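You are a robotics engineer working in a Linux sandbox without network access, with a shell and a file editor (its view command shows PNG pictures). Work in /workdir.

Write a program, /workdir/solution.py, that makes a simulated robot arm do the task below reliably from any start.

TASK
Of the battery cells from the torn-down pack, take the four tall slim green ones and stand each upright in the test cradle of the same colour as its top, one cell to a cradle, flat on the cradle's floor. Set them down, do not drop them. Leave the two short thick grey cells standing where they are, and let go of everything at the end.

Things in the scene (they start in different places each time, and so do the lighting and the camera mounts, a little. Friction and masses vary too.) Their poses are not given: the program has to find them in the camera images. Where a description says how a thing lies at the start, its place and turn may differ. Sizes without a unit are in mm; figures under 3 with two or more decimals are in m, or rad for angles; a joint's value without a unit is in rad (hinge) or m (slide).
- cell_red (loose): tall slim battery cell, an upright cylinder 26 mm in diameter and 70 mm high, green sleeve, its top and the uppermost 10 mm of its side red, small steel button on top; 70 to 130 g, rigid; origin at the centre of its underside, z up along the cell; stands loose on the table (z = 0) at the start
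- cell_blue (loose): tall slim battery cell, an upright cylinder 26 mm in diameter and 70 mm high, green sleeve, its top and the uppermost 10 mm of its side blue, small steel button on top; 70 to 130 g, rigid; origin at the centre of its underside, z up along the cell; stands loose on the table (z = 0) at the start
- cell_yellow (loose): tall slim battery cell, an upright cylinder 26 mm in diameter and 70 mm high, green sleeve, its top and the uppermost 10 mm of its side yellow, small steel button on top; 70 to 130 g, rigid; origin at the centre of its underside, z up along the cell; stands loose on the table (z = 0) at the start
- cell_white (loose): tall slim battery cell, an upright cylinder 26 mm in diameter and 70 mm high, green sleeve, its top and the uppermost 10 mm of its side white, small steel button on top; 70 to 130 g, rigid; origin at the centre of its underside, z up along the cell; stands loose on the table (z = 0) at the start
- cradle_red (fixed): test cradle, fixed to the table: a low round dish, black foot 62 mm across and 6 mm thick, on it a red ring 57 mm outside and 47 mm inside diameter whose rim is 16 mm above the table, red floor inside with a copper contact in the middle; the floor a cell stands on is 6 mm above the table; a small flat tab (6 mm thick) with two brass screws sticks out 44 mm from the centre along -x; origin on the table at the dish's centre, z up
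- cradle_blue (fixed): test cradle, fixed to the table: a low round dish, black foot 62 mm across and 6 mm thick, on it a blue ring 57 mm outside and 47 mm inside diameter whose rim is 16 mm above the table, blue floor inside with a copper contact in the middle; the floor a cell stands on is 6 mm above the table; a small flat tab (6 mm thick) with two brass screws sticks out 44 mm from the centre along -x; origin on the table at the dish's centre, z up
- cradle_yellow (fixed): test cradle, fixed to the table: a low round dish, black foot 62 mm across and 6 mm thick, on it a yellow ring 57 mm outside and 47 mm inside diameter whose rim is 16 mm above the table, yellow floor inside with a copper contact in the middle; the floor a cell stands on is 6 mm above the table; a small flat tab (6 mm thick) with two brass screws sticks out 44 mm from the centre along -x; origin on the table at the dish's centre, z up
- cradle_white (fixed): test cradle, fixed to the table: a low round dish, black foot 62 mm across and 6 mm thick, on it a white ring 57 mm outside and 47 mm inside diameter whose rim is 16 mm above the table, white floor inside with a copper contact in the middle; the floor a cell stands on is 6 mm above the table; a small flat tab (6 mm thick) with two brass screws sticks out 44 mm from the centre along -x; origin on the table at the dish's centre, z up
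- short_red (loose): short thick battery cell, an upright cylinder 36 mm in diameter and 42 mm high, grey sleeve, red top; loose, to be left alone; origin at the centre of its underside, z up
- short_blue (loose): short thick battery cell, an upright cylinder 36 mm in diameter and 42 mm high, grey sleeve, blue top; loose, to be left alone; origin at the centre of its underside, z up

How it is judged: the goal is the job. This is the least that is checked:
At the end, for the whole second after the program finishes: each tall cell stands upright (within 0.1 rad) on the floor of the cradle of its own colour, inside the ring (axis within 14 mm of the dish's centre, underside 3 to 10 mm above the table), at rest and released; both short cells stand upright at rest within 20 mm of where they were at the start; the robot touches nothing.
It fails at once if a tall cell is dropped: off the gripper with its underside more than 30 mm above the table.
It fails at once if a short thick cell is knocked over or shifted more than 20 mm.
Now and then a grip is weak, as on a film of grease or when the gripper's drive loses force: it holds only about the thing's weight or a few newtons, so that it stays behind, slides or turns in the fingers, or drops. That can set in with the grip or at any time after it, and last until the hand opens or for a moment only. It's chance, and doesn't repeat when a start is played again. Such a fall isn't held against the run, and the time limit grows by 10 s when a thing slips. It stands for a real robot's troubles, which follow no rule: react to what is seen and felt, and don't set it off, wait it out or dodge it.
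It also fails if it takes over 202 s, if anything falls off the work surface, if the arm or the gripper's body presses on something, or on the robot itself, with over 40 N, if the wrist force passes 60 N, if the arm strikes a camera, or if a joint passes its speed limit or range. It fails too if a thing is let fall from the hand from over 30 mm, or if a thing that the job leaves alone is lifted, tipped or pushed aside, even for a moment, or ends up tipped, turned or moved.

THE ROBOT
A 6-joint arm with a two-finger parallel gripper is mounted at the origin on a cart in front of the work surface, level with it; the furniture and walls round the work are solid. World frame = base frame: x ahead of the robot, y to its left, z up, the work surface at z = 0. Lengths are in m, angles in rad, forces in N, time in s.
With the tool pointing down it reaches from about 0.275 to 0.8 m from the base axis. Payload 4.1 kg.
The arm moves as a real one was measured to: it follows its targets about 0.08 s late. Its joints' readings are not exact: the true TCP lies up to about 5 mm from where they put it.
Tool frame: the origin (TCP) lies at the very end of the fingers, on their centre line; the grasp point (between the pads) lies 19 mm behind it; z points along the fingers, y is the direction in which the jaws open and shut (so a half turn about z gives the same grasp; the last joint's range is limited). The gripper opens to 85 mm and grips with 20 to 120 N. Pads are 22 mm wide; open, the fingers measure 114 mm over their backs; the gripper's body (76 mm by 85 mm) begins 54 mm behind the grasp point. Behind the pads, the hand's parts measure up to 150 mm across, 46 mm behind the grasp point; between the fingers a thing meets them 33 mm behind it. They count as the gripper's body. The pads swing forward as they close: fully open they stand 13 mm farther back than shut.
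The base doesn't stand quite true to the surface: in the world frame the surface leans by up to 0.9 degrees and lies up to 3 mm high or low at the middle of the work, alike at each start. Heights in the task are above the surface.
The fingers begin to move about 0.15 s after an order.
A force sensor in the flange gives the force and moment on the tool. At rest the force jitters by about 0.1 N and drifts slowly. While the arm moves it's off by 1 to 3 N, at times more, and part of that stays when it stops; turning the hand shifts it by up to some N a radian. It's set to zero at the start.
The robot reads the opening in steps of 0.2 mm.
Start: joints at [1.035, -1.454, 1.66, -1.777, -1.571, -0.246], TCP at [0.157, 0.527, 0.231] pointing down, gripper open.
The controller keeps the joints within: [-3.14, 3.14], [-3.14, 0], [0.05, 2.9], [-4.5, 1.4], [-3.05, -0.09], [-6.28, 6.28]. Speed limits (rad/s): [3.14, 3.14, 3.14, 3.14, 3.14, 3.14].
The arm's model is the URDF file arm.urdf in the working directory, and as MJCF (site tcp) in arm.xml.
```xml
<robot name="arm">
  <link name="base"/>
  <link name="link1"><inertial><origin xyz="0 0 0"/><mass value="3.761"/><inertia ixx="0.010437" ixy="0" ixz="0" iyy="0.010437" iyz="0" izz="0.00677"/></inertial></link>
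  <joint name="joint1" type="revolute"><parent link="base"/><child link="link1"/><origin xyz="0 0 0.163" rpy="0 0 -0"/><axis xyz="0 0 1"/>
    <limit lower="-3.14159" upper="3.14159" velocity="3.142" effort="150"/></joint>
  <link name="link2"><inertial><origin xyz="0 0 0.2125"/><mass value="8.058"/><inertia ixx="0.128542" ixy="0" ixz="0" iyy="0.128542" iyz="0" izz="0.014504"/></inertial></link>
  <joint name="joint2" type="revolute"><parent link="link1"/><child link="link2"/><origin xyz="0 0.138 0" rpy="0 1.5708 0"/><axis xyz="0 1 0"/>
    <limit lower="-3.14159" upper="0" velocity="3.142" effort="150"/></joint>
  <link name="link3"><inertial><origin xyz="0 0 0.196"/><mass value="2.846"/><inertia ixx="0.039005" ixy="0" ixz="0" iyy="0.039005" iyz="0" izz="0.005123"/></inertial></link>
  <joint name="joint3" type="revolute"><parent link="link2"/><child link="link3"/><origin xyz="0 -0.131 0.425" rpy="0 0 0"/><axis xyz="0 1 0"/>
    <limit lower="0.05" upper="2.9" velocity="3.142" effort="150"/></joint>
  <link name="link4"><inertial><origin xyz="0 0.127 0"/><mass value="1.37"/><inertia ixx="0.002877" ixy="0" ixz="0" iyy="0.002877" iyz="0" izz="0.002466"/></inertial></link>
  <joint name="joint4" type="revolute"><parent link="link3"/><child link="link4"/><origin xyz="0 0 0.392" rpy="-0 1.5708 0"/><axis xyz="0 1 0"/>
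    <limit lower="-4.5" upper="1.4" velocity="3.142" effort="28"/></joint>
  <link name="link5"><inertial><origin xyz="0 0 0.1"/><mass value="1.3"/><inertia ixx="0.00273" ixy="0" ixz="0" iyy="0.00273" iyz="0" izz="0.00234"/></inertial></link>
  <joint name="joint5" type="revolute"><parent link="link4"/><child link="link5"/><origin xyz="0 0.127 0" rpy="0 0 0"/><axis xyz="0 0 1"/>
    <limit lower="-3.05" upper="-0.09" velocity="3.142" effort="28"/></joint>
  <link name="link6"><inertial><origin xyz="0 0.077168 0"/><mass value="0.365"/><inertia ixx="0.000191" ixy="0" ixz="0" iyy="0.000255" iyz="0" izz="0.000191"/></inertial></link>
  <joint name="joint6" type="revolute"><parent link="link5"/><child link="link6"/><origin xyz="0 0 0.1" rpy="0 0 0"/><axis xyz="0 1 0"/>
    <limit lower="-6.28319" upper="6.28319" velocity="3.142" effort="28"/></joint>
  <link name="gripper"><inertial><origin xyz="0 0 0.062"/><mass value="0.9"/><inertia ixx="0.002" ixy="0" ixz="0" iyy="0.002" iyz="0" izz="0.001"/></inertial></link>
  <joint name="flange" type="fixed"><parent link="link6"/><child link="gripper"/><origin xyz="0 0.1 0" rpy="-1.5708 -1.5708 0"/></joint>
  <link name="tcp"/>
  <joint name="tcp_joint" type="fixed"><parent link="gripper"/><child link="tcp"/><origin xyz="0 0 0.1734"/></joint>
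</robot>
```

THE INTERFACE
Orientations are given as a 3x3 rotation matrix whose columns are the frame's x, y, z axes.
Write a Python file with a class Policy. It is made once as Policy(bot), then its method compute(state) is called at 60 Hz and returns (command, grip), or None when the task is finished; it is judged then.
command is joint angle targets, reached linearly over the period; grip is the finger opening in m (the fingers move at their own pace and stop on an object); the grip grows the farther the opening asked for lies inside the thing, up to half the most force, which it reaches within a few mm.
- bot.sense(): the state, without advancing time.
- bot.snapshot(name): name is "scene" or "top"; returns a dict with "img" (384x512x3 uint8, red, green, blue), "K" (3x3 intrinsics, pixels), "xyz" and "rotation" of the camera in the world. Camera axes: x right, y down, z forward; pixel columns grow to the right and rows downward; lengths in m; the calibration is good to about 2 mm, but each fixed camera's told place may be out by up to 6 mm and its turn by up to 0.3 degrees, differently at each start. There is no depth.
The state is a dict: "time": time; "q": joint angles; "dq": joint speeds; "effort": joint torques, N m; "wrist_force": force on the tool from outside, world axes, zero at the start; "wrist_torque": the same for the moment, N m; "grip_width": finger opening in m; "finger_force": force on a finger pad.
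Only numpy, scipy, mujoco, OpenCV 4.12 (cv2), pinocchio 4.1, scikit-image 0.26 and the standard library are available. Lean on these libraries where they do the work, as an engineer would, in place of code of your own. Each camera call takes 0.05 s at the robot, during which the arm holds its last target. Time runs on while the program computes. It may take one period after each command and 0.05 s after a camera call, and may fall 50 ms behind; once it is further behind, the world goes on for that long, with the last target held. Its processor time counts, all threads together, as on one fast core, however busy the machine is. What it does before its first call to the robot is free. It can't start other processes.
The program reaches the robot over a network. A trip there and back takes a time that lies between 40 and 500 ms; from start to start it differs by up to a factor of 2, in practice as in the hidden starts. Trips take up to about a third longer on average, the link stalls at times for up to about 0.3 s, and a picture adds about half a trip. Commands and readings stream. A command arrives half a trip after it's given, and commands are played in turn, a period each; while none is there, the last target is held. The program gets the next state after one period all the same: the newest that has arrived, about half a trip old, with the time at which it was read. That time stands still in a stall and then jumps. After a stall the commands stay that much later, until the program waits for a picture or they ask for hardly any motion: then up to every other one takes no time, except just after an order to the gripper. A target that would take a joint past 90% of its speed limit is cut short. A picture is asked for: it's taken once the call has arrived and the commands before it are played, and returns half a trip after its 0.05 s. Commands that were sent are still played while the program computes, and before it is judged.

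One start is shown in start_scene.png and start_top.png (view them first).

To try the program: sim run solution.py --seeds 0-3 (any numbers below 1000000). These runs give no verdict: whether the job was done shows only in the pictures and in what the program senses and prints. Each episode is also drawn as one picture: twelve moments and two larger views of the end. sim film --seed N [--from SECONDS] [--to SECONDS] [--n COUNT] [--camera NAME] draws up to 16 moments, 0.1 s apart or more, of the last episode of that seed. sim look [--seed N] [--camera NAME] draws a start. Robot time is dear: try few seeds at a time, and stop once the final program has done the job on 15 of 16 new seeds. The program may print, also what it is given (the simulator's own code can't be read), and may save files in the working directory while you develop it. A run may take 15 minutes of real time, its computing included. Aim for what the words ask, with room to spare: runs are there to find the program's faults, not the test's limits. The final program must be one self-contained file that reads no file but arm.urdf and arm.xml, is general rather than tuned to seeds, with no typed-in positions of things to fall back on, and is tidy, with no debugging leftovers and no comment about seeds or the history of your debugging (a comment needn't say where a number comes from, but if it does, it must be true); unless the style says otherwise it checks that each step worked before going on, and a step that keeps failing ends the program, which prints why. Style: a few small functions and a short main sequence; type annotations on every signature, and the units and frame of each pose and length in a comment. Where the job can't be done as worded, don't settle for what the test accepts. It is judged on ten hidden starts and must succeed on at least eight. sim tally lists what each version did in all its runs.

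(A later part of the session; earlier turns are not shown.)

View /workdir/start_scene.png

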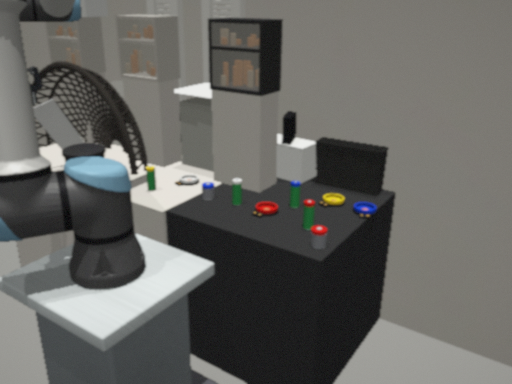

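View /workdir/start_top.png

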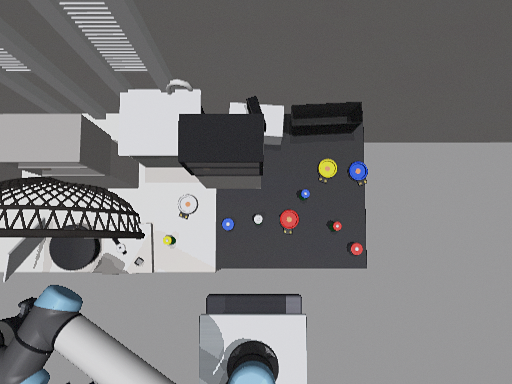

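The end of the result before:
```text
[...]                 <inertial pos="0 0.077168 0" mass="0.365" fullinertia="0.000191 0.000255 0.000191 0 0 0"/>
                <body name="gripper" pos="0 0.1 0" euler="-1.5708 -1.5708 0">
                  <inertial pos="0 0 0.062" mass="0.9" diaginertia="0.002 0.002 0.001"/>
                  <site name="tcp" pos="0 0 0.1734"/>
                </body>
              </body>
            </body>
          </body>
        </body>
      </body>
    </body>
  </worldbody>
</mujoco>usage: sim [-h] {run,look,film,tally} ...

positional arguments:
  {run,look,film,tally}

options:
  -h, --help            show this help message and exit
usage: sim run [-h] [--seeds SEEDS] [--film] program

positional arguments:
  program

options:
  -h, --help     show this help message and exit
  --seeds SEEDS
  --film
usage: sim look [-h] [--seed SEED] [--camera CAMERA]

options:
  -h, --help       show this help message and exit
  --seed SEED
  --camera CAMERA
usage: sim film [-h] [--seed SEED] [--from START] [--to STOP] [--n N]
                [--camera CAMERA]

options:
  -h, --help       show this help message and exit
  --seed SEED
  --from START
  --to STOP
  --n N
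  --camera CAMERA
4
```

```bash
cd /workdir; for s in 1 2 3; do sim look --seed $s; done; ls pics; cat > cap.py <<'E'
import numpy as np, pickle, time
class Policy:
    def __init__(s,bot):
        st=bot.sense(); d={'state':st}
        for n in ('top','scene'):
            d[n]=bot.snapshot(n); d[n+'2']=bot.snapshot(n)
            print(n,d[n]['K'],d[n]['xyz'],d[n]['rotation'], d[n].keys())
        print(st, bot.sense()['time'])
        pickle.dump(d,open('cap/%d.pkl'%time.time_ns(),'wb'))
    def compute(s,st): return None
E
mkdir -p cap; sim run cap.py --seeds 0-1; sim tally
```

```text
picture: /workdir/pics/look_1.png
picture: /workdir/pics/look_2.png
picture: /workdir/pics/look_3.png
look_1.png
look_2.png
look_3.png
seed 0: ran (3.97 s)
  peaks (forces smoothed over 0.04 s; joint_speed as a share of its limit): {'wrist_N': 0.04, 'joint_speed': 0.0}
  printed:
    top [[452.45510203   0.         256.52122551]
     [  0.         452.45510203 199.19219962]
     [  0.           0.           1.        ]] [ 0.37898515 -0.01430183  1.34806387] [[ 0.00267265 -0.99657477  0.0826534 ]
     [-0.99998831 -0.00233033  0.00423778]
     [-0.00403066 -0.08266376 -0.99656934]] dict_keys(['img', 'K', 'xyz', 'rotation'])
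    scene [[482.60391322   0.         245.04742013]
     [  0.         482.60391322 186.50968716]
     [  0.           0.           1.        ]] [-0.55556079 -0.75509088  0.5102956 ] [[ 0.56187626 -0.31397038  0.76532194]
     [-0.82640617 -0.17198794  0.53616508]
     [-0.03671381 -0.9337252  -0.356103  ]] dict_keys(['img', 'K', 'xyz', 'rotation'])
    {'time': 0.0, 'q': array([ 1.034892, -1.4535  ,  1.660008, -1.777296, -1.5708  , -0.246108]), 'dq': array([ 7.37495905e-04, -2.23860324e-04, -1.00053764e-03, -1.75504890e-04,
           -9.26044045e-04, -6.16320315e-05]), 'effort': array([-7.84542567e-02, -2.81986708e+01, -2.26275457e+01, -2.50995295e+00,
           -1.18783631e-02,  2.49462546e-03]), 'wrist_force': array([0., 0., 0.]), 'wrist_torque': array([-3.35537325e-05, -4.72111736e-04,  2.85585299e-04]), 'finger_force': 0.0, 'grip_width': 0.085476} 2.4583
seed 1: ran (4.12 s)
  peaks (forces smoothed over 0.04 s; joint_speed as a share of its limit): {'wrist_N': 0.04, 'joint_speed': 0.0}
  printed:
    top [[452.45510203   0.         256.52122551]
     [  0.         452.45510203 199.19219962]
     [  0.           0.           1.        ]] [ 0.37875016 -0.02496672  1.34351988] [[-1.92803748e-02 -9.98124842e-01  5.80953280e-02]
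     [-9.99814083e-01  1.92628448e-02 -8.61795819e-04]
     [-2.58901469e-04 -5.81011428e-02 -9.98310668e-01]] dict_keys(['img', 'K', 'xyz', 'rotation'])
    scene [[482.60391322   0.         245.04742013]
     [  0.         482.60391322 186.50968716]
     [  0.           0.           1.        ]] [-0.53938297 -0.73672142  0.51302919] [[ 0.56929784 -0.29750467  0.76641434]
     [-0.82206958 -0.19456747  0.53511224]
     [-0.01007909 -0.93468416 -0.35533638]] dict_keys(['img', 'K', 'xyz', 'rotation'])
    {'time': 0.0, 'q': array([ 1.034904, -1.4535  ,  1.659996, -1.777308, -1.5708  , -0.246096]), 'dq': array([ 3.91333985e-05,  2.68436537e-04, -8.51588957e-04,  2.02771436e-04,
            1.01728082e-03,  8.19541075e-04]), 'effort': array([-7.70792208e-02, -2.82069857e+01, -2.26244074e+01, -2.50901129e+00,
           -4.87148617e-03,  5.86308734e-03]), 'wrist_force': array([0., 0., 0.]), 'wrist_torque': array([0.00547204, 0.00364782, 0.00206193]), 'finger_force': 0.0, 'grip_width': 0.085476} 2.6167
2 run
version 1, cap.py: 2 runs, on seeds 0-1; peak wrist force 0 N, highest fall 0 mm, largest shift of a thing to be left alone 0 mm
The program as it stands hasn't run.
```

View /workdir/pics/look_1.png

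View /workdir/pics/look_2.png

View /workdir/pics/look_3.png

```bash
cd /workdir; ls -la cap pics; python -c "
import cv2
for f in ['start_top.png','pics/look_1.png']: print(cv2.imread(f).shape)"
```

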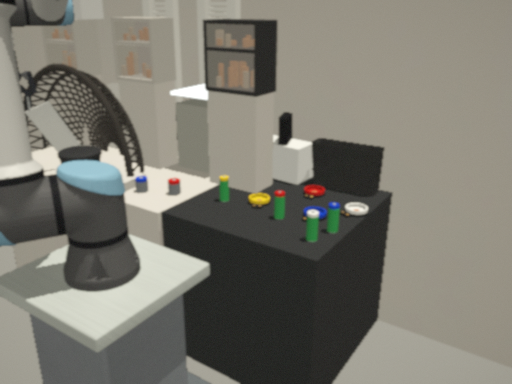

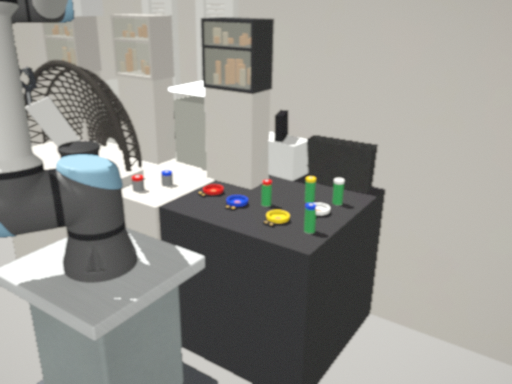

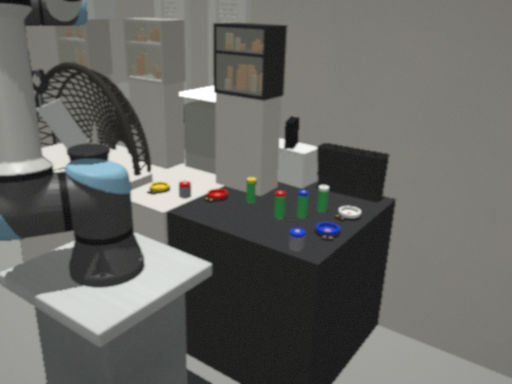

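```text
cap:
total 4624
drwxr-xr-x 2 agent agent    4096 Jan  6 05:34 .
drwxr-xr-x 4 agent agent    4096 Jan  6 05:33 ..
-rw-r--r-- 1 agent agent 2361254 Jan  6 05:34 1799213641804274228.pkl
-rw-r--r-- 1 agent agent 2361254 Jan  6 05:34 1799213642325756881.pkl

pics:
total 760
drwxr-xr-x 2 agent agent   4096 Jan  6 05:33 .
drwxr-xr-x 4 agent agent   4096 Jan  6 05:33 ..
-rw-r--r-- 1 agent agent 257081 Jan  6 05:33 look_1.png
-rw-r--r-- 1 agent agent 239962 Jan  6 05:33 look_2.png
-rw-r--r-- 1 agent agent 266307 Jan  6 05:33 look_3.png
(384, 512, 3)
(384, 512, 3)
```

```bash
cd /workdir; mkdir -p looks; for s in $(seq 0 23); do for c in top scene; do p=$(sim look --seed $s --camera $c | awk '{print $2}'); cp $p looks/${c}_$s.png; done; done; python -c "
import cv2,numpy as np
ims=[cv2.resize(cv2.imread(f'looks/top_{s}.png')[130:290,130:390],None,fx=2,fy=2,interpolation=cv2.INTER_CUBIC) for s in range(12)]
cv2.imwrite('m.png',np.vstack([np.hstack(ims[i:i+3]) for i in range(0,12,3)]))
import pickle,glob
d=pickle.load(open(sorted(glob.glob('cap/*'))[0],'rb'))
a=cv2.resize(d['top']['img'][140:280,140:390,::-1],None,fx=6,fy=6,interpolation=cv2.INTER_NEAREST)
b=cv2.resize(d['scene']['img'][150:260,140:390,::-1],None,fx=6,fy=6,interpolation=cv2.INTER_NEAREST)
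cv2.imwrite('z.png',np.vstack([a,b]))
print((d['top']['img'].astype(float)-d['top2']['img']).std(),(d['scene']['img'].astype(float)-d['scene2']['img']).std())
"
```

View /workdir/m.png

View /workdir/z.png

```text
2.0152581935552116 1.7717308801862848
```

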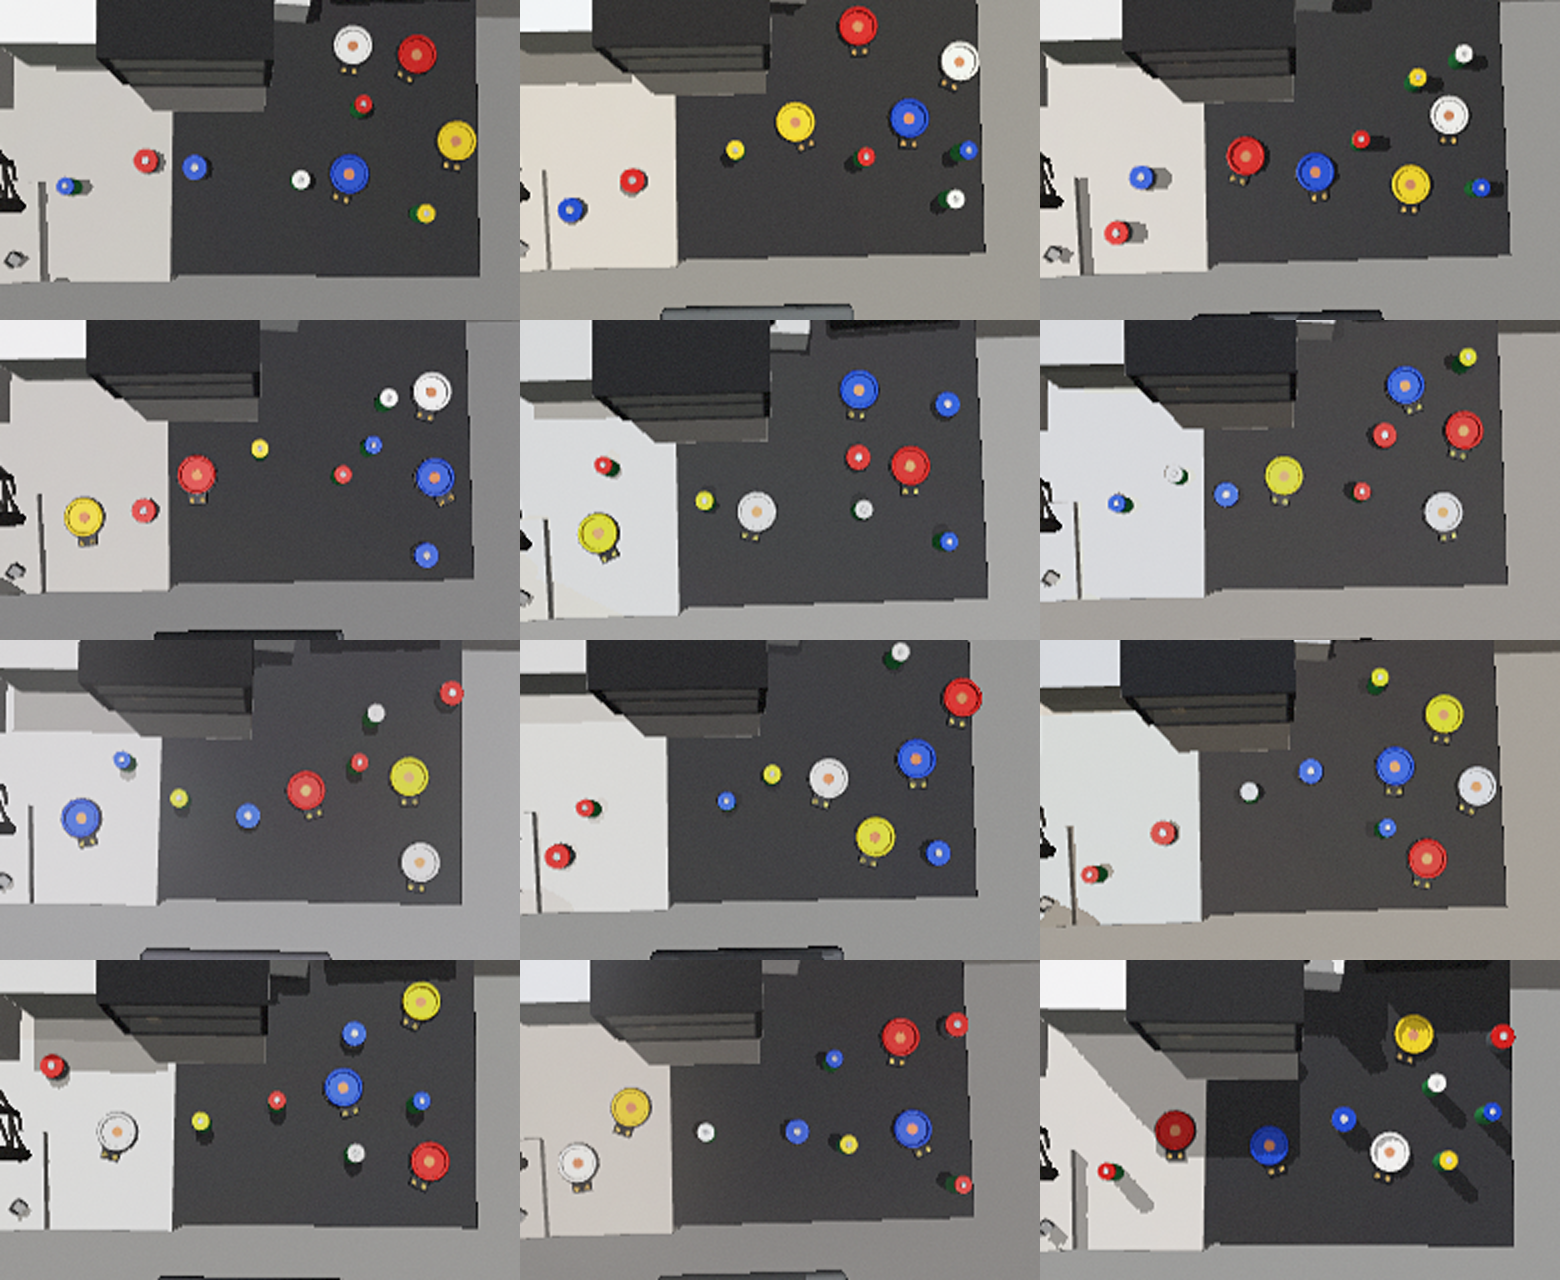

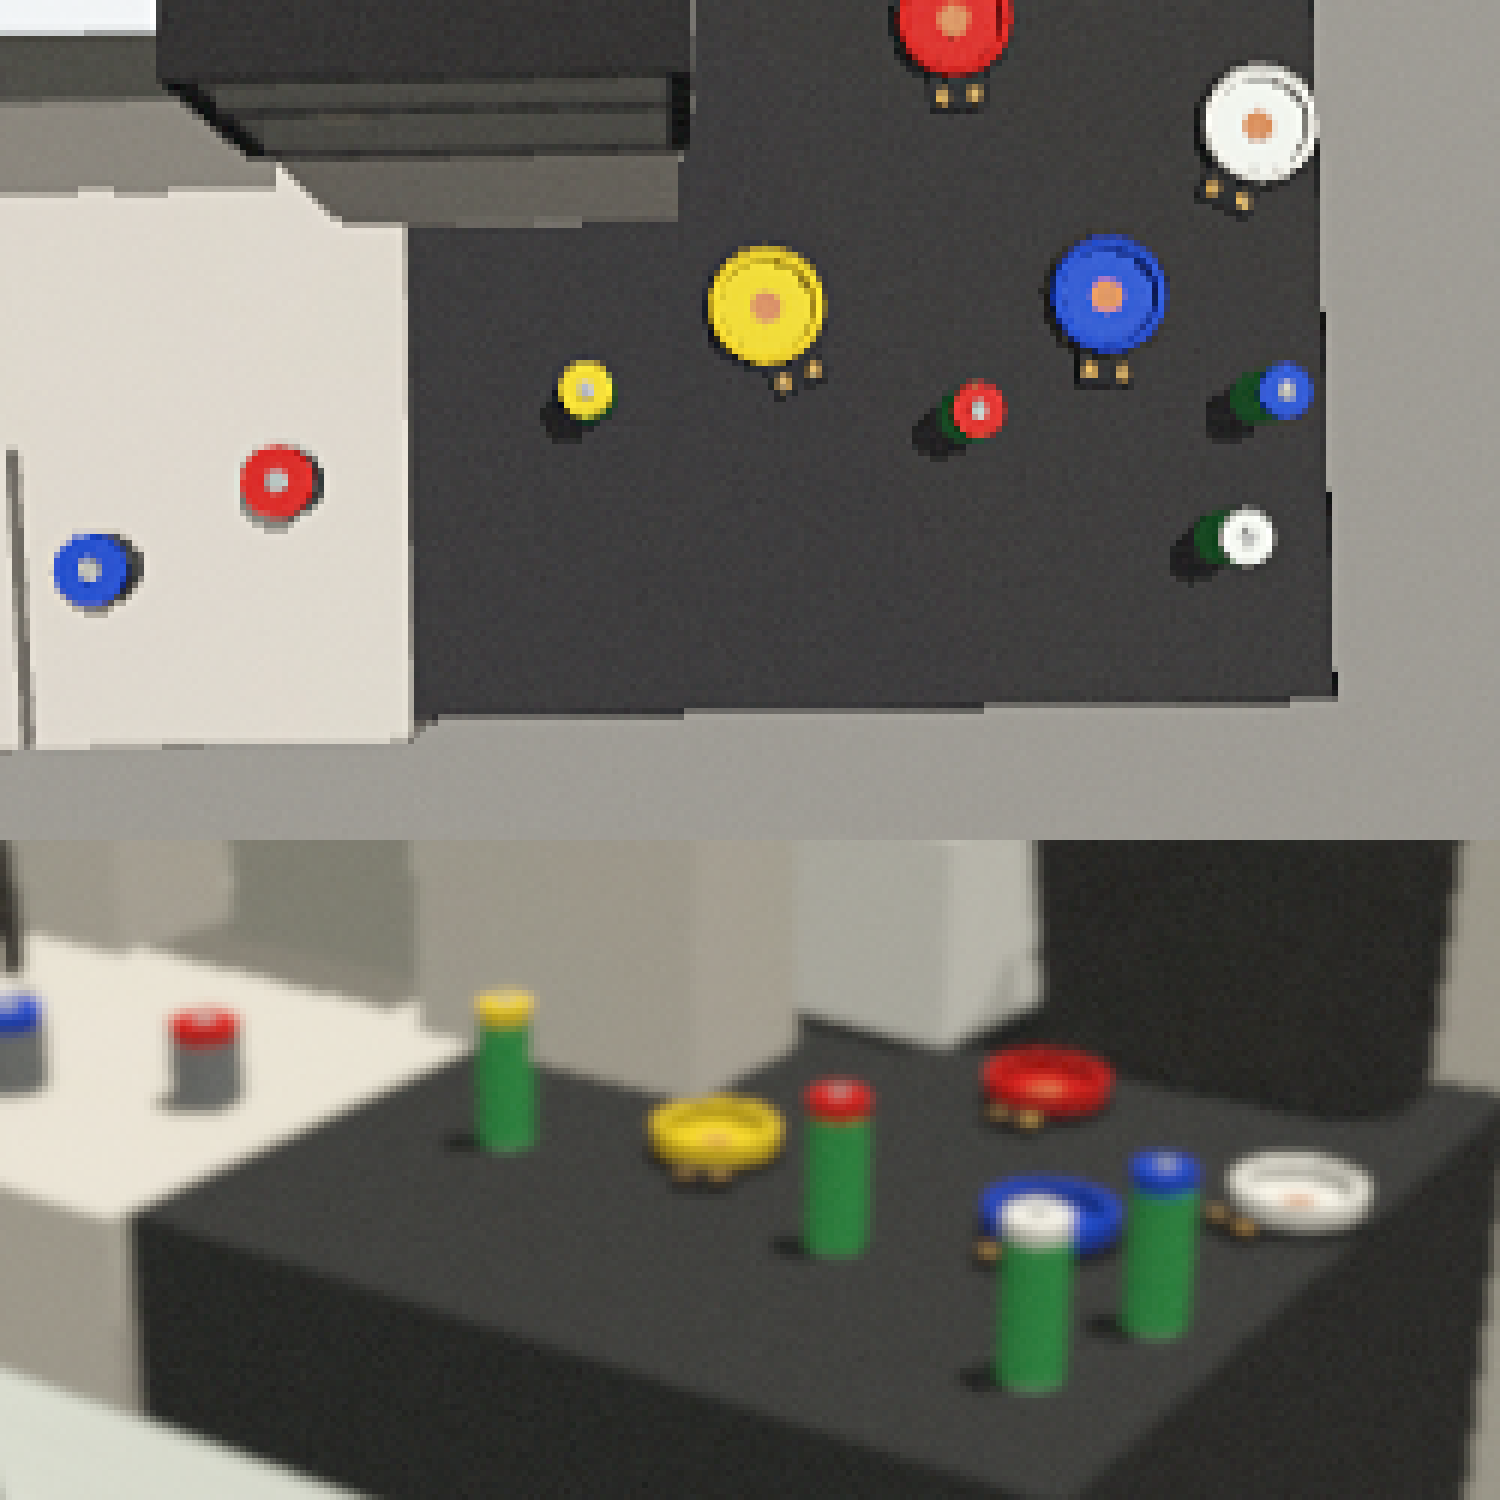

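```bash
cd /workdir; python -c "
import cv2,numpy as np,pickle,glob
d=pickle.load(open(sorted(glob.glob('cap/*'))[0],'rb'))
print(d['top']['xyz'])
def up(n,x0,x1,y0,y1,f):
    a=cv2.resize(d[n]['img'][y0:y1,x0:x1,::-1],None,fx=f,fy=f,interpolation=cv2.INTER_CUBIC)
    a=(255*(a/255.)**0.7).astype(np.uint8)
    for x in range(x0,x1,20): cv2.putText(a,str(x),((x-x0)*f,12),0,.4,(0,0,255)); cv2.line(a,((x-x0)*f+f//2,0),((x-x0)*f+f//2,2000),(0,160,255),1)
    for y in range(y0,y1,20): cv2.putText(a,str(y),(0,(y-y0)*f),0,.4,(0,0,255)); cv2.line(a,(0,(y-y0)*f+f//2),(2000,(y-y0)*f+f//2),(0,160,255),1)
    return a
cv2.imwrite('a.png',up('top',0,400,60,300,4));cv2.imwrite('b.png',up('scene',0,400,0,260,4))
"
```

View /workdir/a.png

View /workdir/b.png

```text
[ 0.37875016 -0.02496672  1.34351988]
```

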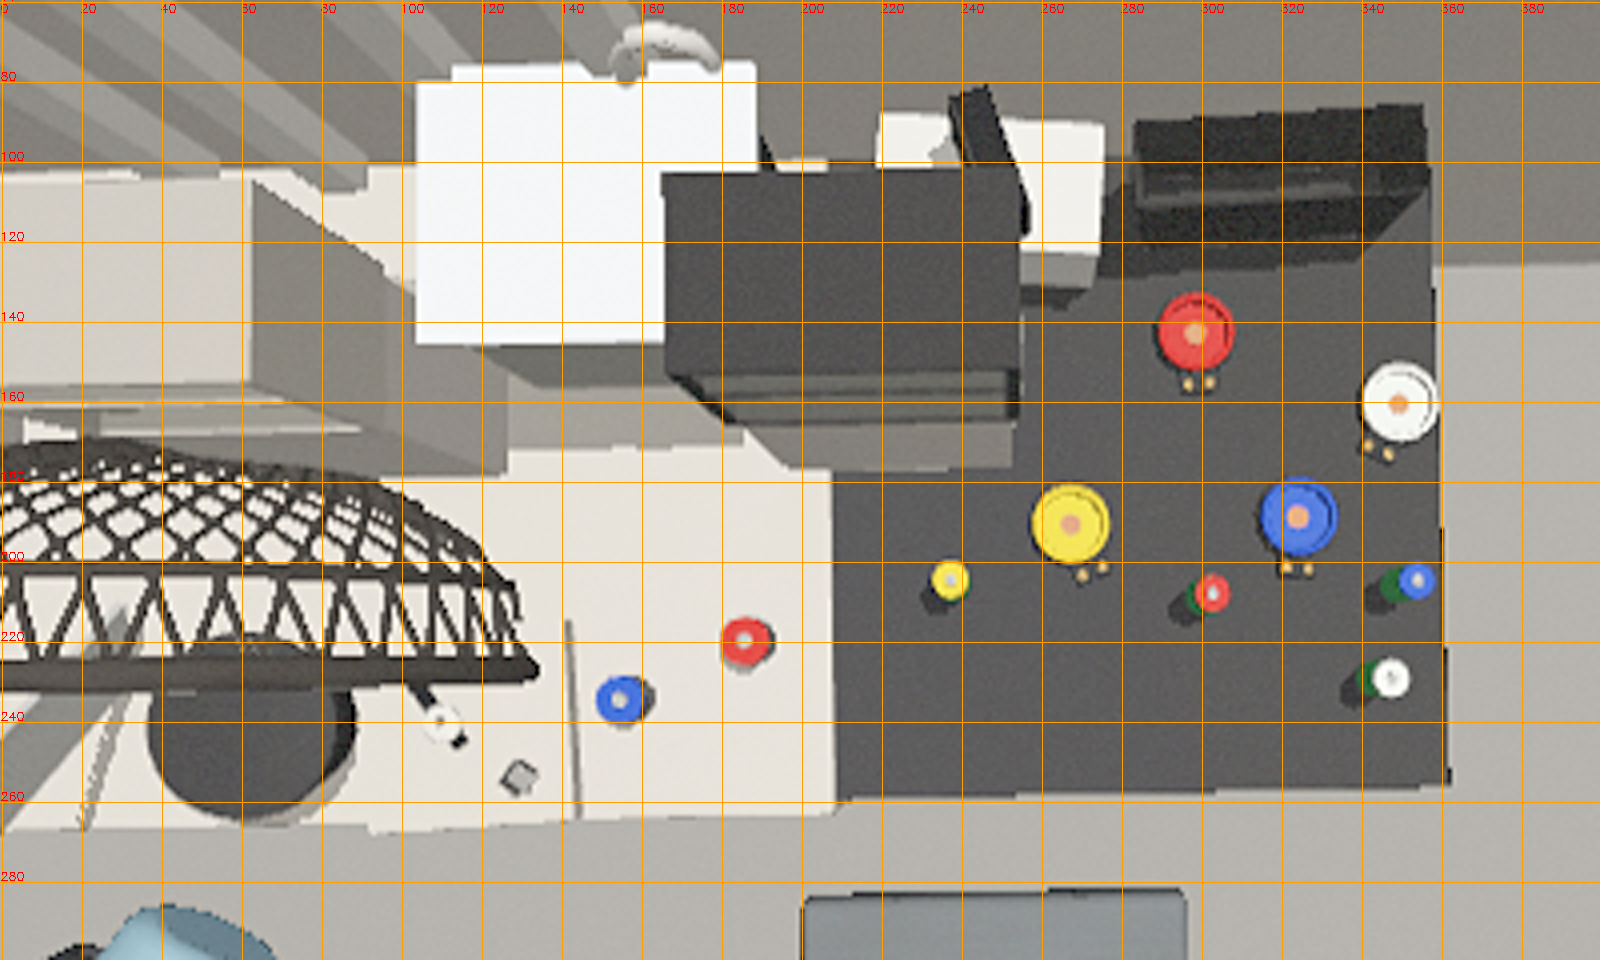

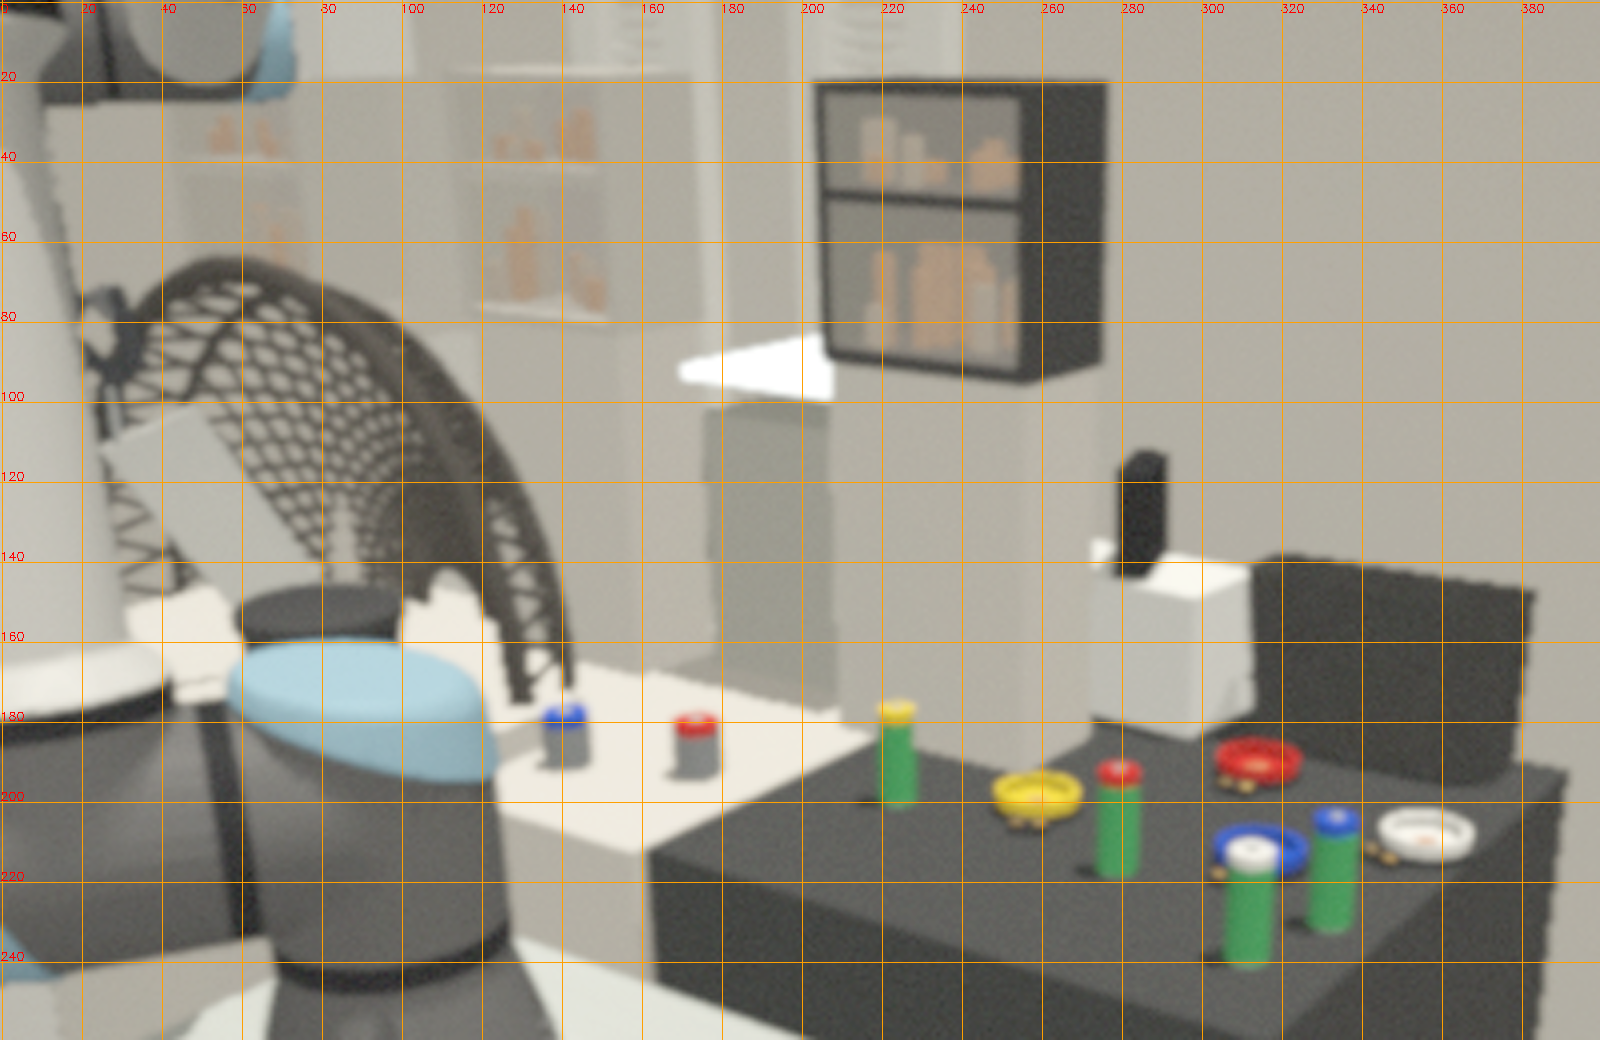

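```bash
cd /workdir; cat > tri.py <<'E'
import numpy as np,pickle,glob
np.set_printoptions(precision=3,suppress=True)
d=pickle.load(open(sorted(glob.glob('cap/*'))[0],'rb'))
def ray(c,uv): v=c['rotation']@np.linalg.solve(c['K'],[*uv,1]); return c['xyz'],v/np.linalg.norm(v)
def tri(a,b):
    (o1,v1),(o2,v2)=ray(d['top'],a),ray(d['scene'],b)
    t=np.linalg.lstsq(np.c_[v1,-v2],o2-o1,rcond=None)[0]; return o1+t[0]*v1,np.linalg.norm(o1+t[0]*v1-o2-t[1]*v2).round(4)
def pl(a,z=0):
    o,v=ray(d['top'],a); return o+v*(z-o[2])/v[2]
for n,a,b in [('shelf top FL',(166,153),(203,20)),('shelf top FR',(254,151),(256,20)),('shelf top BR',(253,101),(276,20)),('shelf mid FR',(254,164),(256,95)),('shelf bot FR',(252,176),(256,193)),('whitebox top FR',(274,123),(298,149)),('rack top FR',(356,106),(376,150)),('rack top BR',(355,85),(383,147)),('cab top FL',(103,145),(169,93)),('fan top',(0,227),(55,64)),('fan side',(134,227),(135,140)),('fan side',(129,205),(140,140)),('yellow',(236.5,204),(223,176.5)),('white',(347,229),(312,211.5))]: print(n,*tri(a,b))
for a in [(197,176),(252,176),(126,178),(126,171),(208,260),(361,256),(357,100),(141,214),(144,264),(129,254),(110,240),(88,240),(285,128),(338,123)]: print(a,pl(a))
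for z in (0,.05,.1,.15): print(z,pl((134,227),z),pl((129,205),z),pl((100,183),z))
E
python tri.py
cat > cap.py <<'E'
import numpy as np, pickle, time
class Policy:
    def __init__(s,bot):
        d={n:bot.snapshot(n) for n in ('top','scene')}
        pickle.dump(d,open('cap/%d.pkl'%time.time_ns(),'wb'))
    def compute(s,st): return None
E
sim run cap.py --seeds 2-15 | grep seed
```

```text
shelf top FL [0.523 0.148 0.472] 0.009
shelf top FR [ 0.523 -0.023  0.472] 0.0092
shelf top BR [ 0.623 -0.023  0.469] 0.0078
shelf mid FR [ 0.524 -0.022  0.284] 0.0096
shelf bot FR [ 0.526 -0.014  0.003] 0.0138
whitebox top FR [ 0.66  -0.078  0.11 ] 0.0097
rack top FR [ 0.697 -0.301  0.133] 0.0078
rack top BR [ 0.757 -0.301  0.127] 0.0061
cab top FL [0.582 0.346 0.249] 0.0074
fan top [0.386 0.547 0.334] 0.0462
fan side [0.381 0.298 0.149] 0.0064
fan side [0.44  0.317 0.13 ] 0.0113
yellow [0.44  0.031 0.071] 0.0083
white [ 0.364 -0.279  0.068] 0.0095
(197, 176) [0.53 0.15 0.  ]
(252, 176) [ 0.526 -0.014  0.   ]
(126, 178) [ 0.528  0.362 -0.   ]
(126, 171) [0.549 0.362 0.   ]
(208, 260) [0.28  0.121 0.   ]
(361, 256) [ 0.283 -0.331  0.   ]
(357, 100) [ 0.75  -0.335  0.   ]
(141, 214) [0.42  0.318 0.   ]
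(144, 264) [0.272 0.309 0.   ]
(129, 254) [0.302 0.354 0.   ]
(110, 240) [0.344 0.41  0.   ]
(88, 240) [0.346 0.475 0.   ]
(285, 128) [ 0.669 -0.116  0.   ]
(338, 123) [ 0.681 -0.275  0.   ]
0 [0.381 0.339 0.   ] [0.447 0.353 0.   ] [0.514 0.439 0.   ]
0.05 [0.381 0.325 0.05 ] [0.444 0.339 0.05 ] [0.509 0.422 0.05 ]
0.1 [0.381 0.311 0.1  ] [0.442 0.325 0.1  ] [0.504 0.405 0.1  ]
0.15 [0.381 0.298 0.15 ] [0.439 0.311 0.15 ] [0.499 0.388 0.15 ]
seed 2: ran (2.62 s)
seed 3: ran (2.07 s)
seed 4: ran (2.1 s)
seed 5: ran (2.64 s)
seed 6: ran (2.13 s)
seed 7: ran (2.19 s)
seed 8: ran (2.38 s)
seed 9: ran (2.26 s)
seed 10: ran (2.42 s)
seed 11: ran (2.48 s)
seed 12: ran (2.17 s)
seed 13: ran (2.7 s)
seed 14: ran (2.26 s)
seed 15: ran (2.62 s)
```

```bash
cd /workdir; cat > vis.py <<'E'
from __future__ import annotations
from dataclasses import dataclass, replace
import cv2, numpy as np
from scipy.optimize import minimize, least_squares
from scipy.spatial.transform import Rotation
from skimage.measure import label, regionprops
from scipy.ndimage import binary_fill_holes
Vec=np.ndarray
HUES={"red":(-20,12),"copper":(12,34),"yellow":(42,72),"green":(95,170),"blue":(205,250)}
@dataclass
class View:
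    img:Vec;K:Vec;xyz:Vec;rotation:Vec
    def project(s,p):
        h=(np.asarray(p)-s.xyz)@s.rotation@s.K.T; return h[...,:2]/h[...,2:]
    def hit(s,uv,z):
        uv=np.asarray(uv,float)
        d=np.concatenate([uv,np.ones_like(uv[...,:1])],-1)@np.linalg.inv(s.K).T@s.rotation.T
        return s.xyz+d*((z-s.xyz[2])/d[...,2:])
    def mpp(s,p): return float((p-s.xyz)@s.rotation[:,2]/s.K[0,0])
def is_colour(rgb,c):
    rgb=np.asarray(rgb,np.float32)
    h,s,v=np.moveaxis(cv2.cvtColor(rgb.reshape(-1,1,3),cv2.COLOR_RGB2HSV).reshape(rgb.shape),-1,0)
    if c=='white': return (s<0.2)&(v>110)
    lo,hi=HUES[c]
    return ((h-lo)%360<hi-lo)&(s>0.3)&(s*v>14)
E
cat > t1.py <<'E'
from vis import *
import pickle,glob
np.set_printoptions(precision=3,suppress=True)
for i,f in enumerate(sorted(glob.glob('cap/*'))):
    v=View(**pickle.load(open(f,'rb'))['top'])
    print('--',i,v.xyz)
    for c in list(HUES)+['white']:
        o=[]
        for r in regionprops(label(binary_fill_holes(is_colour(v.img,c)))):
            p=v.hit(r.centroid[::-1],.04)
            if .27<p[0]<.7 and abs(p[1])<.33 and 6<r.area<500: o.append('(%.3f %.3f d%.0f %s)'%(p[0],p[1],r.equivalent_diameter_area*v.mpp(p)*1e3,np.median(v.img[tuple(r.coords.T)],0).astype(int)))
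        print(c,*o)
E
python t1.py
```

```text
-- 0 [ 0.379 -0.025  1.344]
red (0.617 -0.152 d59 [221  52  47]) (0.427 -0.159 d28 [219  57  52]) (0.399 0.179 d37 [219  49  45])
copper (0.616 -0.151 d16 [220 149 100]) (0.562 -0.297 d13 [219 146  97]) (0.481 -0.222 d14 [226 154  99]) (0.479 -0.057 d13 [220 148 104])
yellow (0.480 -0.058 d58 [241 217  56]) (0.440 0.030 d28 [236 215  55])
green (0.429 -0.288 d21 [25 71 34]) (0.429 0.021 d10 [31 63 37]) (0.421 -0.146 d16 [25 66 35]) (0.364 -0.268 d19 [23 68 33])
blue (0.482 -0.223 d59 [ 52  93 209]) (0.434 -0.307 d28 [ 53  92 205]) (0.359 0.268 d36 [ 43  84 206])
white (0.621 -0.025 d9 [120 117 112]) (0.521 0.044 d10 [116 113 105]) (0.364 -0.286 d28 [236 238 233])
-- 1 [ 0.379 -0.014  1.348]
red (0.613 -0.247 d59 [196  40  38]) (0.540 -0.168 d28 [197  49  45]) (0.456 0.147 d35 [213  68  65])
copper (0.625 -0.153 d13 [198 128  88]) (0.612 -0.246 d15 [196 132  93]) (0.485 -0.301 d13 [196 128  94]) (0.437 -0.146 d13 [213 142  93])
yellow (0.486 -0.303 d59 [220 194  44]) (0.381 -0.258 d28 [223 198  49])
green (0.527 -0.157 d17 [24 77 39]) (0.423 -0.064 d9 [19 68 31]) (0.417 0.246 d16 [19 66 30]) (0.380 -0.240 d19 [27 81 42])
blue (0.447 0.077 d38 [ 67 101 209]) (0.438 -0.147 d59 [ 50  86 196]) (0.419 0.264 d26 [ 68 104 210])
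white (0.626 -0.153 d56 [225 225 223]) (0.447 0.077 d10 [204 204 202]) (0.429 -0.077 d27 [231 231 229])
-- 2 [ 0.38  -0.033  1.367]
red (0.447 0.063 d58 [223  90  88]) (0.444 -0.153 d28 [219  86  84]) (0.395 0.140 d35 [224  90  88])
copper (0.564 -0.284 d14 [207 135  97]) (0.446 0.062 d15 [231 166 121]) (0.438 -0.286 d15 [220 151 102]) (0.386 0.228 d14 [221 152 113])
yellow (0.484 -0.031 d28 [235 221  89]) (0.386 0.229 d57 [233 212  82])
green (0.544 -0.209 d19 [21 69 34]) (0.478 -0.185 d17 [23 68 36]) (0.468 -0.031 d10 [30 57 37]) (0.437 -0.140 d14 [23 67 34])
blue (0.487 -0.198 d28 [ 79 114 215]) (0.438 -0.288 d58 [ 73 107 208]) (0.324 -0.272 d38 [ 82 116 219])
white (0.565 -0.287 d57 [234 232 233]) (0.556 -0.222 d28 [231 230 231]) (0.324 -0.272 d10 [204 196 192])
-- 3 [ 0.365 -0.033  1.372]
red (0.469 -0.121 d27 [211  46  42]) (0.450 0.051 d59 [214  54  50]) (0.342 0.243 d36 [227  73  69])
copper (0.499 -0.251 d13 [200 132  89]) (0.449 0.051 d16 [209 144 101]) (0.422 -0.051 d13 [212 142  92]) (0.400 -0.190 d14 [202 135  99])
yellow (0.559 -0.208 d28 [231 202  44]) (0.400 -0.191 d59 [229 204  46])
green (0.579 -0.262 d21 [28 83 44]) (0.546 -0.196 d19 [25 84 44]) (0.458 -0.109 d13 [28 79 47]) (0.390 -0.277 d19 [30 89 45])
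blue (0.423 -0.051 d58 [ 47  86 206]) (0.422 0.205 d36 [ 68 107 220]) (0.392 -0.294 d28 [ 38  77 201])
white (0.592 -0.277 d27 [232 231 228]) (0.501 -0.252 d57 [233 231 228])
-- 4 [ 0.381 -0.027  1.34 ]
red (0.491 -0.152 d38 [215  67  64]) (0.476 -0.227 d58 [215  61  58]) (0.491 0.216 d26 [216  61  57])
copper (0.588 -0.156 d12 [220 172 115]) (0.475 -0.225 d15 [215 163 115]) (0.393 0.224 d13 [215 172 126])
yellow (0.553 -0.145 d9 [140 134  83]) (0.440 -0.218 d9 [165 160  87]) (0.436 0.071 d28 [216 218  70]) (0.394 0.225 d57 [216 217  65]) (0.380 -0.000 d9 [170 172  93]) (0.357 0.216 d9 [137 135  81])
green (0.484 0.200 d16 [13 56 26]) (0.426 0.060 d11 [19 50 31]) (0.411 -0.143 d13 [17 52 26]) (0.365 -0.260 d18 [16 59 27])
blue (0.589 -0.158 d58 [ 58 103 217]) (0.563 -0.285 d38 [ 55 100 218]) (0.365 -0.277 d27 [ 62 106 217])
white (0.563 -0.285 d10 [209 205 215]) (0.530 -0.020 d12 [114 113 109]) (0.490 -0.153 d10 [207 212 215]) (0.417 -0.003 d57 [216 217 218]) (0.415 -0.158 d27 [216 216 219])
-- 5 [ 0.355 -0.027  1.37 ]
red (0.515 -0.277 d58 [215  70  67]) (0.510 -0.159 d38 [216  78  73]) (0.427 -0.124 d27 [217  86  81])
copper (0.582 -0.191 d12 [219 172 114]) (0.513 -0.276 d12 [216 152 108])
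yellow (0.625 -0.287 d28 [215 215  62]) (0.476 -0.274 d9 [137 138  82]) (0.453 -0.009 d58 [215 217  78]) (0.417 0.005 d9 [141 142  92])
green (0.610 -0.272 d22 [16 53 27]) (0.451 0.139 d14 [10 57 23]) (0.420 -0.111 d11 [12 47 25]) (0.413 0.221 d16 [14 59 26])
blue (0.584 -0.193 d58 [ 69 112 217]) (0.427 0.076 d37 [ 84 124 221]) (0.417 0.237 d26 [ 70 113 220])
white (0.523 0.025 d9 [114 110 107]) (0.510 -0.160 d10 [217 215 218]) (0.427 0.076 d11 [208 209 221]) (0.395 -0.243 d57 [216 217 220])
-- 6 [ 0.363 -0.045  1.371]
red (0.601 -0.322 d37 [213  77  74]) (0.495 -0.187 d27 [210  84  81]) (0.452 -0.109 d58 [213  83  81])
copper (0.475 -0.260 d9 [213 175 131]) (0.452 -0.107 d11 [213 144 112]) (0.349 -0.278 d10 [213 172 121])
yellow (0.476 -0.261 d58 [213 211  77]) (0.436 0.078 d27 [215 214  96]) (0.413 -0.114 d9 [157 149  96])
green (0.556 -0.199 d19 [37 68 41]) (0.484 -0.176 d14 [36 70 42])
blue (0.490 0.164 d25 [ 99 131 216]) (0.403 0.222 d57 [ 96 127 216]) (0.413 -0.024 d37 [ 90 128 214])
white (0.601 -0.323 d11 [209 214 215]) (0.569 -0.211 d27 [214 213 214]) (0.412 -0.024 d11 [199 198 210]) (0.350 -0.278 d58 [213 212 214])
-- 7 [ 0.354 -0.02   1.362]
red (0.407 0.161 d35 [215  89  81]) (0.359 -0.224 d59 [214  74  68]) (0.350 0.268 d25 [214  85  78])
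copper (0.570 -0.256 d12 [214 159 117]) (0.495 -0.180 d13 [219 171 116]) (0.462 -0.299 d13 [214 163 110]) (0.364 -0.222 d9 [213 130  96]) (0.353 -0.222 d9 [214 165 116])
yellow (0.629 -0.164 d28 [215 218  58]) (0.571 -0.257 d58 [214 214  59]) (0.458 -0.185 d9 [181 163  87]) (0.324 -0.206 d9 [138 136  85]) (0.320 -0.221 d9 [152 143  77])
green (0.612 -0.155 d20 [20 68 33]) (0.451 0.029 d11 [28 59 34]) (0.400 -0.152 d14 [20 64 29]) (0.350 0.250 d17 [18 61 27])
blue (0.495 -0.181 d58 [ 71 111 216]) (0.491 -0.057 d37 [ 82 122 222]) (0.406 -0.167 d27 [ 80 120 222])
white (0.534 -0.026 d9 [115 109 103]) (0.462 -0.301 d57 [214 217 222]) (0.491 -0.057 d10 [211 212 219]) (0.464 0.034 d27 [216 218 223])
-- 8 [ 0.38  -0.016  1.34 ]
red (0.580 -0.320 d57 [213  55  51]) (0.427 0.227 d25 [217  67  65]) (0.359 0.266 d36 [217  64  62])
copper (0.579 -0.319 d16 [204 142  97]) (0.491 -0.250 d13 [214 148  98]) (0.464 -0.123 d14 [216 149 103]) (0.379 -0.188 d14 [214 149 103])
yellow (0.541 -0.319 d9 [147 138  81]) (0.472 -0.042 d28 [213 213  74]) (0.453 -0.244 d9 [157 149  93]) (0.379 -0.189 d58 [217 215  69])
green (0.633 -0.219 d23 [18 59 29]) (0.459 -0.037 d10 [18 49 36]) (0.425 0.210 d15 [15 58 26])
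blue (0.492 -0.251 d58 [ 61 103 212]) (0.435 0.024 d28 [ 77 118 210]) (0.355 -0.279 d38 [ 65 105 217])
white (0.648 -0.232 d28 [211 210 210]) (0.465 -0.124 d57 [217 217 217]) (0.355 -0.280 d10 [198 200 198])
-- 9 [ 0.353 -0.032  1.367]
red (0.525 0.294 d36 [212  64  60]) (0.479 -0.040 d27 [213  82  77]) (0.390 -0.264 d59 [216  66  63])
copper (0.626 -0.252 d13 [217 164 119]) (0.496 -0.137 d13 [221 171 115]) (0.428 0.195 d14 [217 163 112]) (0.390 -0.262 d16 [217 165 115])
yellow (0.627 -0.253 d59 [217 214  68]) (0.589 -0.243 d9 [138 126  75]) (0.459 -0.140 d9 [155 146  94]) (0.446 0.072 d27 [218 218  78]) (0.396 0.212 d9 [136 125  69]) (0.391 0.197 d9 [151 139  80]) (0.353 -0.254 d9 [158 145  91])
green (0.469 -0.238 d19 [20 63 30]) (0.462 -0.038 d12 [15 57 31]) (0.434 0.062 d13 [19 51 28]) (0.394 -0.144 d13 [16 56 27])
blue (0.578 -0.153 d38 [ 81 121 216]) (0.498 -0.138 d58 [ 77 117 215]) (0.479 -0.253 d29 [ 70 111 212])
white (0.644 -0.026 d10 [115 113 113]) (0.577 -0.154 d10 [210 210 213]) (0.477 -0.040 d9 [209 178 179]) (0.400 -0.156 d27 [215 215 216])
-- 10 [ 0.368 -0.03   1.374]
red (0.573 -0.317 d37 [208  58  55]) (0.557 -0.233 d58 [208  59  56]) (0.337 -0.316 d28 [211  80  77])
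copper (0.556 -0.232 d16 [217 148 106]) (0.463 0.170 d13 [208 143 110]) (0.420 -0.245 d13 [229 159 109]) (0.384 0.249 d13 [206 142 104])
yellow (0.464 0.170 d57 [223 199  73]) (0.400 -0.150 d28 [217 204  74]) (0.383 -0.253 d9 [152 137  85])
green (0.516 -0.124 d16 [27 65 36]) (0.417 0.048 d9 [52 82 56]) (0.397 -0.135 d12 [27 59 40]) (0.337 -0.298 d20 [32 68 43])
blue (0.528 -0.134 d28 [ 65  96 200]) (0.421 -0.245 d58 [ 72 104 201]) (0.421 -0.075 d38 [ 73 104 207])
white (0.573 -0.318 d10 [185 191 197]) (0.541 -0.021 d12 [118 114 111]) (0.424 0.060 d27 [218 221 219]) (0.421 -0.074 d11 [189 188 194])
-- 11 [ 0.36  -0.034  1.373]
red (0.514 -0.304 d28 [218  77  74]) (0.416 -0.088 d58 [217  86  83]) (0.364 0.277 d36 [217  60  57])
copper (0.625 -0.165 d13 [223 166 112]) (0.610 -0.267 d14 [217 158 117]) (0.415 -0.088 d17 [217 167 120]) (0.401 -0.218 d14 [217 168 119])
yellow (0.612 -0.267 d58 [217 214  72]) (0.587 -0.171 d9 [164 155 106]) (0.422 0.014 d27 [219 218  85])
green (0.520 -0.139 d17 [20 57 29]) (0.504 -0.287 d21 [18 59 30]) (0.463 0.194 d15 [11 61 26])
blue (0.626 -0.166 d58 [ 73 113 213]) (0.533 -0.149 d28 [ 84 123 217]) (0.440 0.072 d38 [ 80 119 217])
white (0.533 -0.150 d9 [185 189 213]) (0.440 0.072 d11 [215 213 217]) (0.402 -0.220 d57 [217 217 216])
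-- 12 [ 0.356 -0.028  1.341]
red (0.583 -0.322 d37 [209  35  33]) (0.441 0.152 d57 [148  27  26]) (0.382 0.248 d26 [211  40  39])
copper (0.583 -0.192 d14 [215 147 110]) (0.441 0.151 d15 [155 102  72]) (0.421 0.014 d12 [161 101  69]) (0.413 -0.157 d13 [217 147 105])
yellow (0.585 -0.193 d59 [209 170  38]) (0.402 -0.243 d28 [232 210  44])
green (0.502 -0.214 d19 [30 74 42]) (0.465 -0.289 d22 [33 83 51]) (0.398 -0.227 d19 [35 87 53]) (0.380 0.231 d17 [20 65 33])
blue (0.473 -0.306 d28 [ 37  76 208]) (0.460 -0.092 d37 [ 41  79 210]) (0.421 0.016 d58 [ 31  55 149])
white (0.582 -0.323 d9 [201 208 210]) (0.514 -0.226 d28 [237 236 234]) (0.460 -0.092 d11 [201 202 210]) (0.413 -0.158 d58 [234 232 230]) (0.402 -0.243 d9 [214 209 222])
-- 13 [ 0.379 -0.041  1.35 ]
red (0.507 -0.223 d27 [203  72  69]) (0.427 0.177 d57 [202  79  75]) (0.386 -0.115 d37 [212  82  79])
copper (0.591 -0.311 d13 [207 136  91]) (0.462 -0.050 d14 [215 143  99]) (0.427 0.177 d16 [206 141 104]) (0.385 0.266 d14 [201 137 102])
yellow (0.594 -0.191 d28 [209 202  65]) (0.385 0.268 d57 [213 194  74])
green (0.580 -0.180 d19 [28 64 39]) (0.498 -0.209 d18 [28 64 37]) (0.426 -0.249 d17 [29 63 37]) (0.424 0.070 d10 [44 72 46])
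blue (0.592 -0.311 d58 [ 58  90 192]) (0.431 0.082 d27 [ 79 107 203]) (0.368 -0.265 d38 [ 76 108 208])
white (0.464 -0.050 d57 [215 215 214]) (0.430 -0.266 d27 [217 217 217]) (0.385 -0.115 d11 [200 208 205]) (0.367 -0.265 d9 [206 210 203])
-- 14 [ 0.355 -0.031  1.342]
red (0.441 -0.164 d38 [217  61  58]) (0.432 0.052 d58 [211  54  51]) (0.327 -0.294 d28 [224  74  70])
copper (0.586 -0.309 d13 [195 126  88]) (0.534 -0.229 d12 [206 136  90]) (0.431 0.052 d15 [202 136  98]) (0.423 0.220 d13 [196 128  96])
yellow (0.423 0.221 d58 [229 202  49]) (0.429 -0.030 d28 [234 213  60])
green (0.539 -0.137 d18 [26 80 40]) (0.466 0.144 d16 [30 90 41]) (0.328 -0.277 d20 [24 70 34])
blue (0.628 -0.160 d38 [ 43  79 202]) (0.555 -0.146 d28 [ 48  85 203]) (0.535 -0.230 d58 [ 50  87 203])
white
-- 15 [ 0.359 -0.042  1.341]
red (0.617 -0.200 d38 [213  86  81]) (0.547 -0.157 d58 [212  89  85]) (0.516 -0.245 d27 [212  96  91])
copper (0.545 -0.156 d17 [212 171 123]) (0.463 -0.144 d10 [212 175 129]) (0.446 0.040 d13 [213 171 124])
yellow (0.463 -0.143 d58 [212 212  93]) (0.469 0.189 d25 [215 216  98])
green (0.505 -0.231 d17 [38 59 39]) (0.332 -0.261 d14 [43 64 47])
blue (0.578 -0.318 d36 [ 90 128 213]) (0.425 -0.044 d58 [ 94 133 212]) (0.345 0.267 d26 [ 96 123 215])
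white (0.617 -0.200 d10 [208 208 209]) (0.578 -0.320 d11 [209 206 204]) (0.523 0.036 d13 [116 115 113]) (0.445 0.040 d58 [213 213 213]) (0.430 -0.139 d9 [130 127 117]) (0.329 -0.279 d27 [213 213 212])
```

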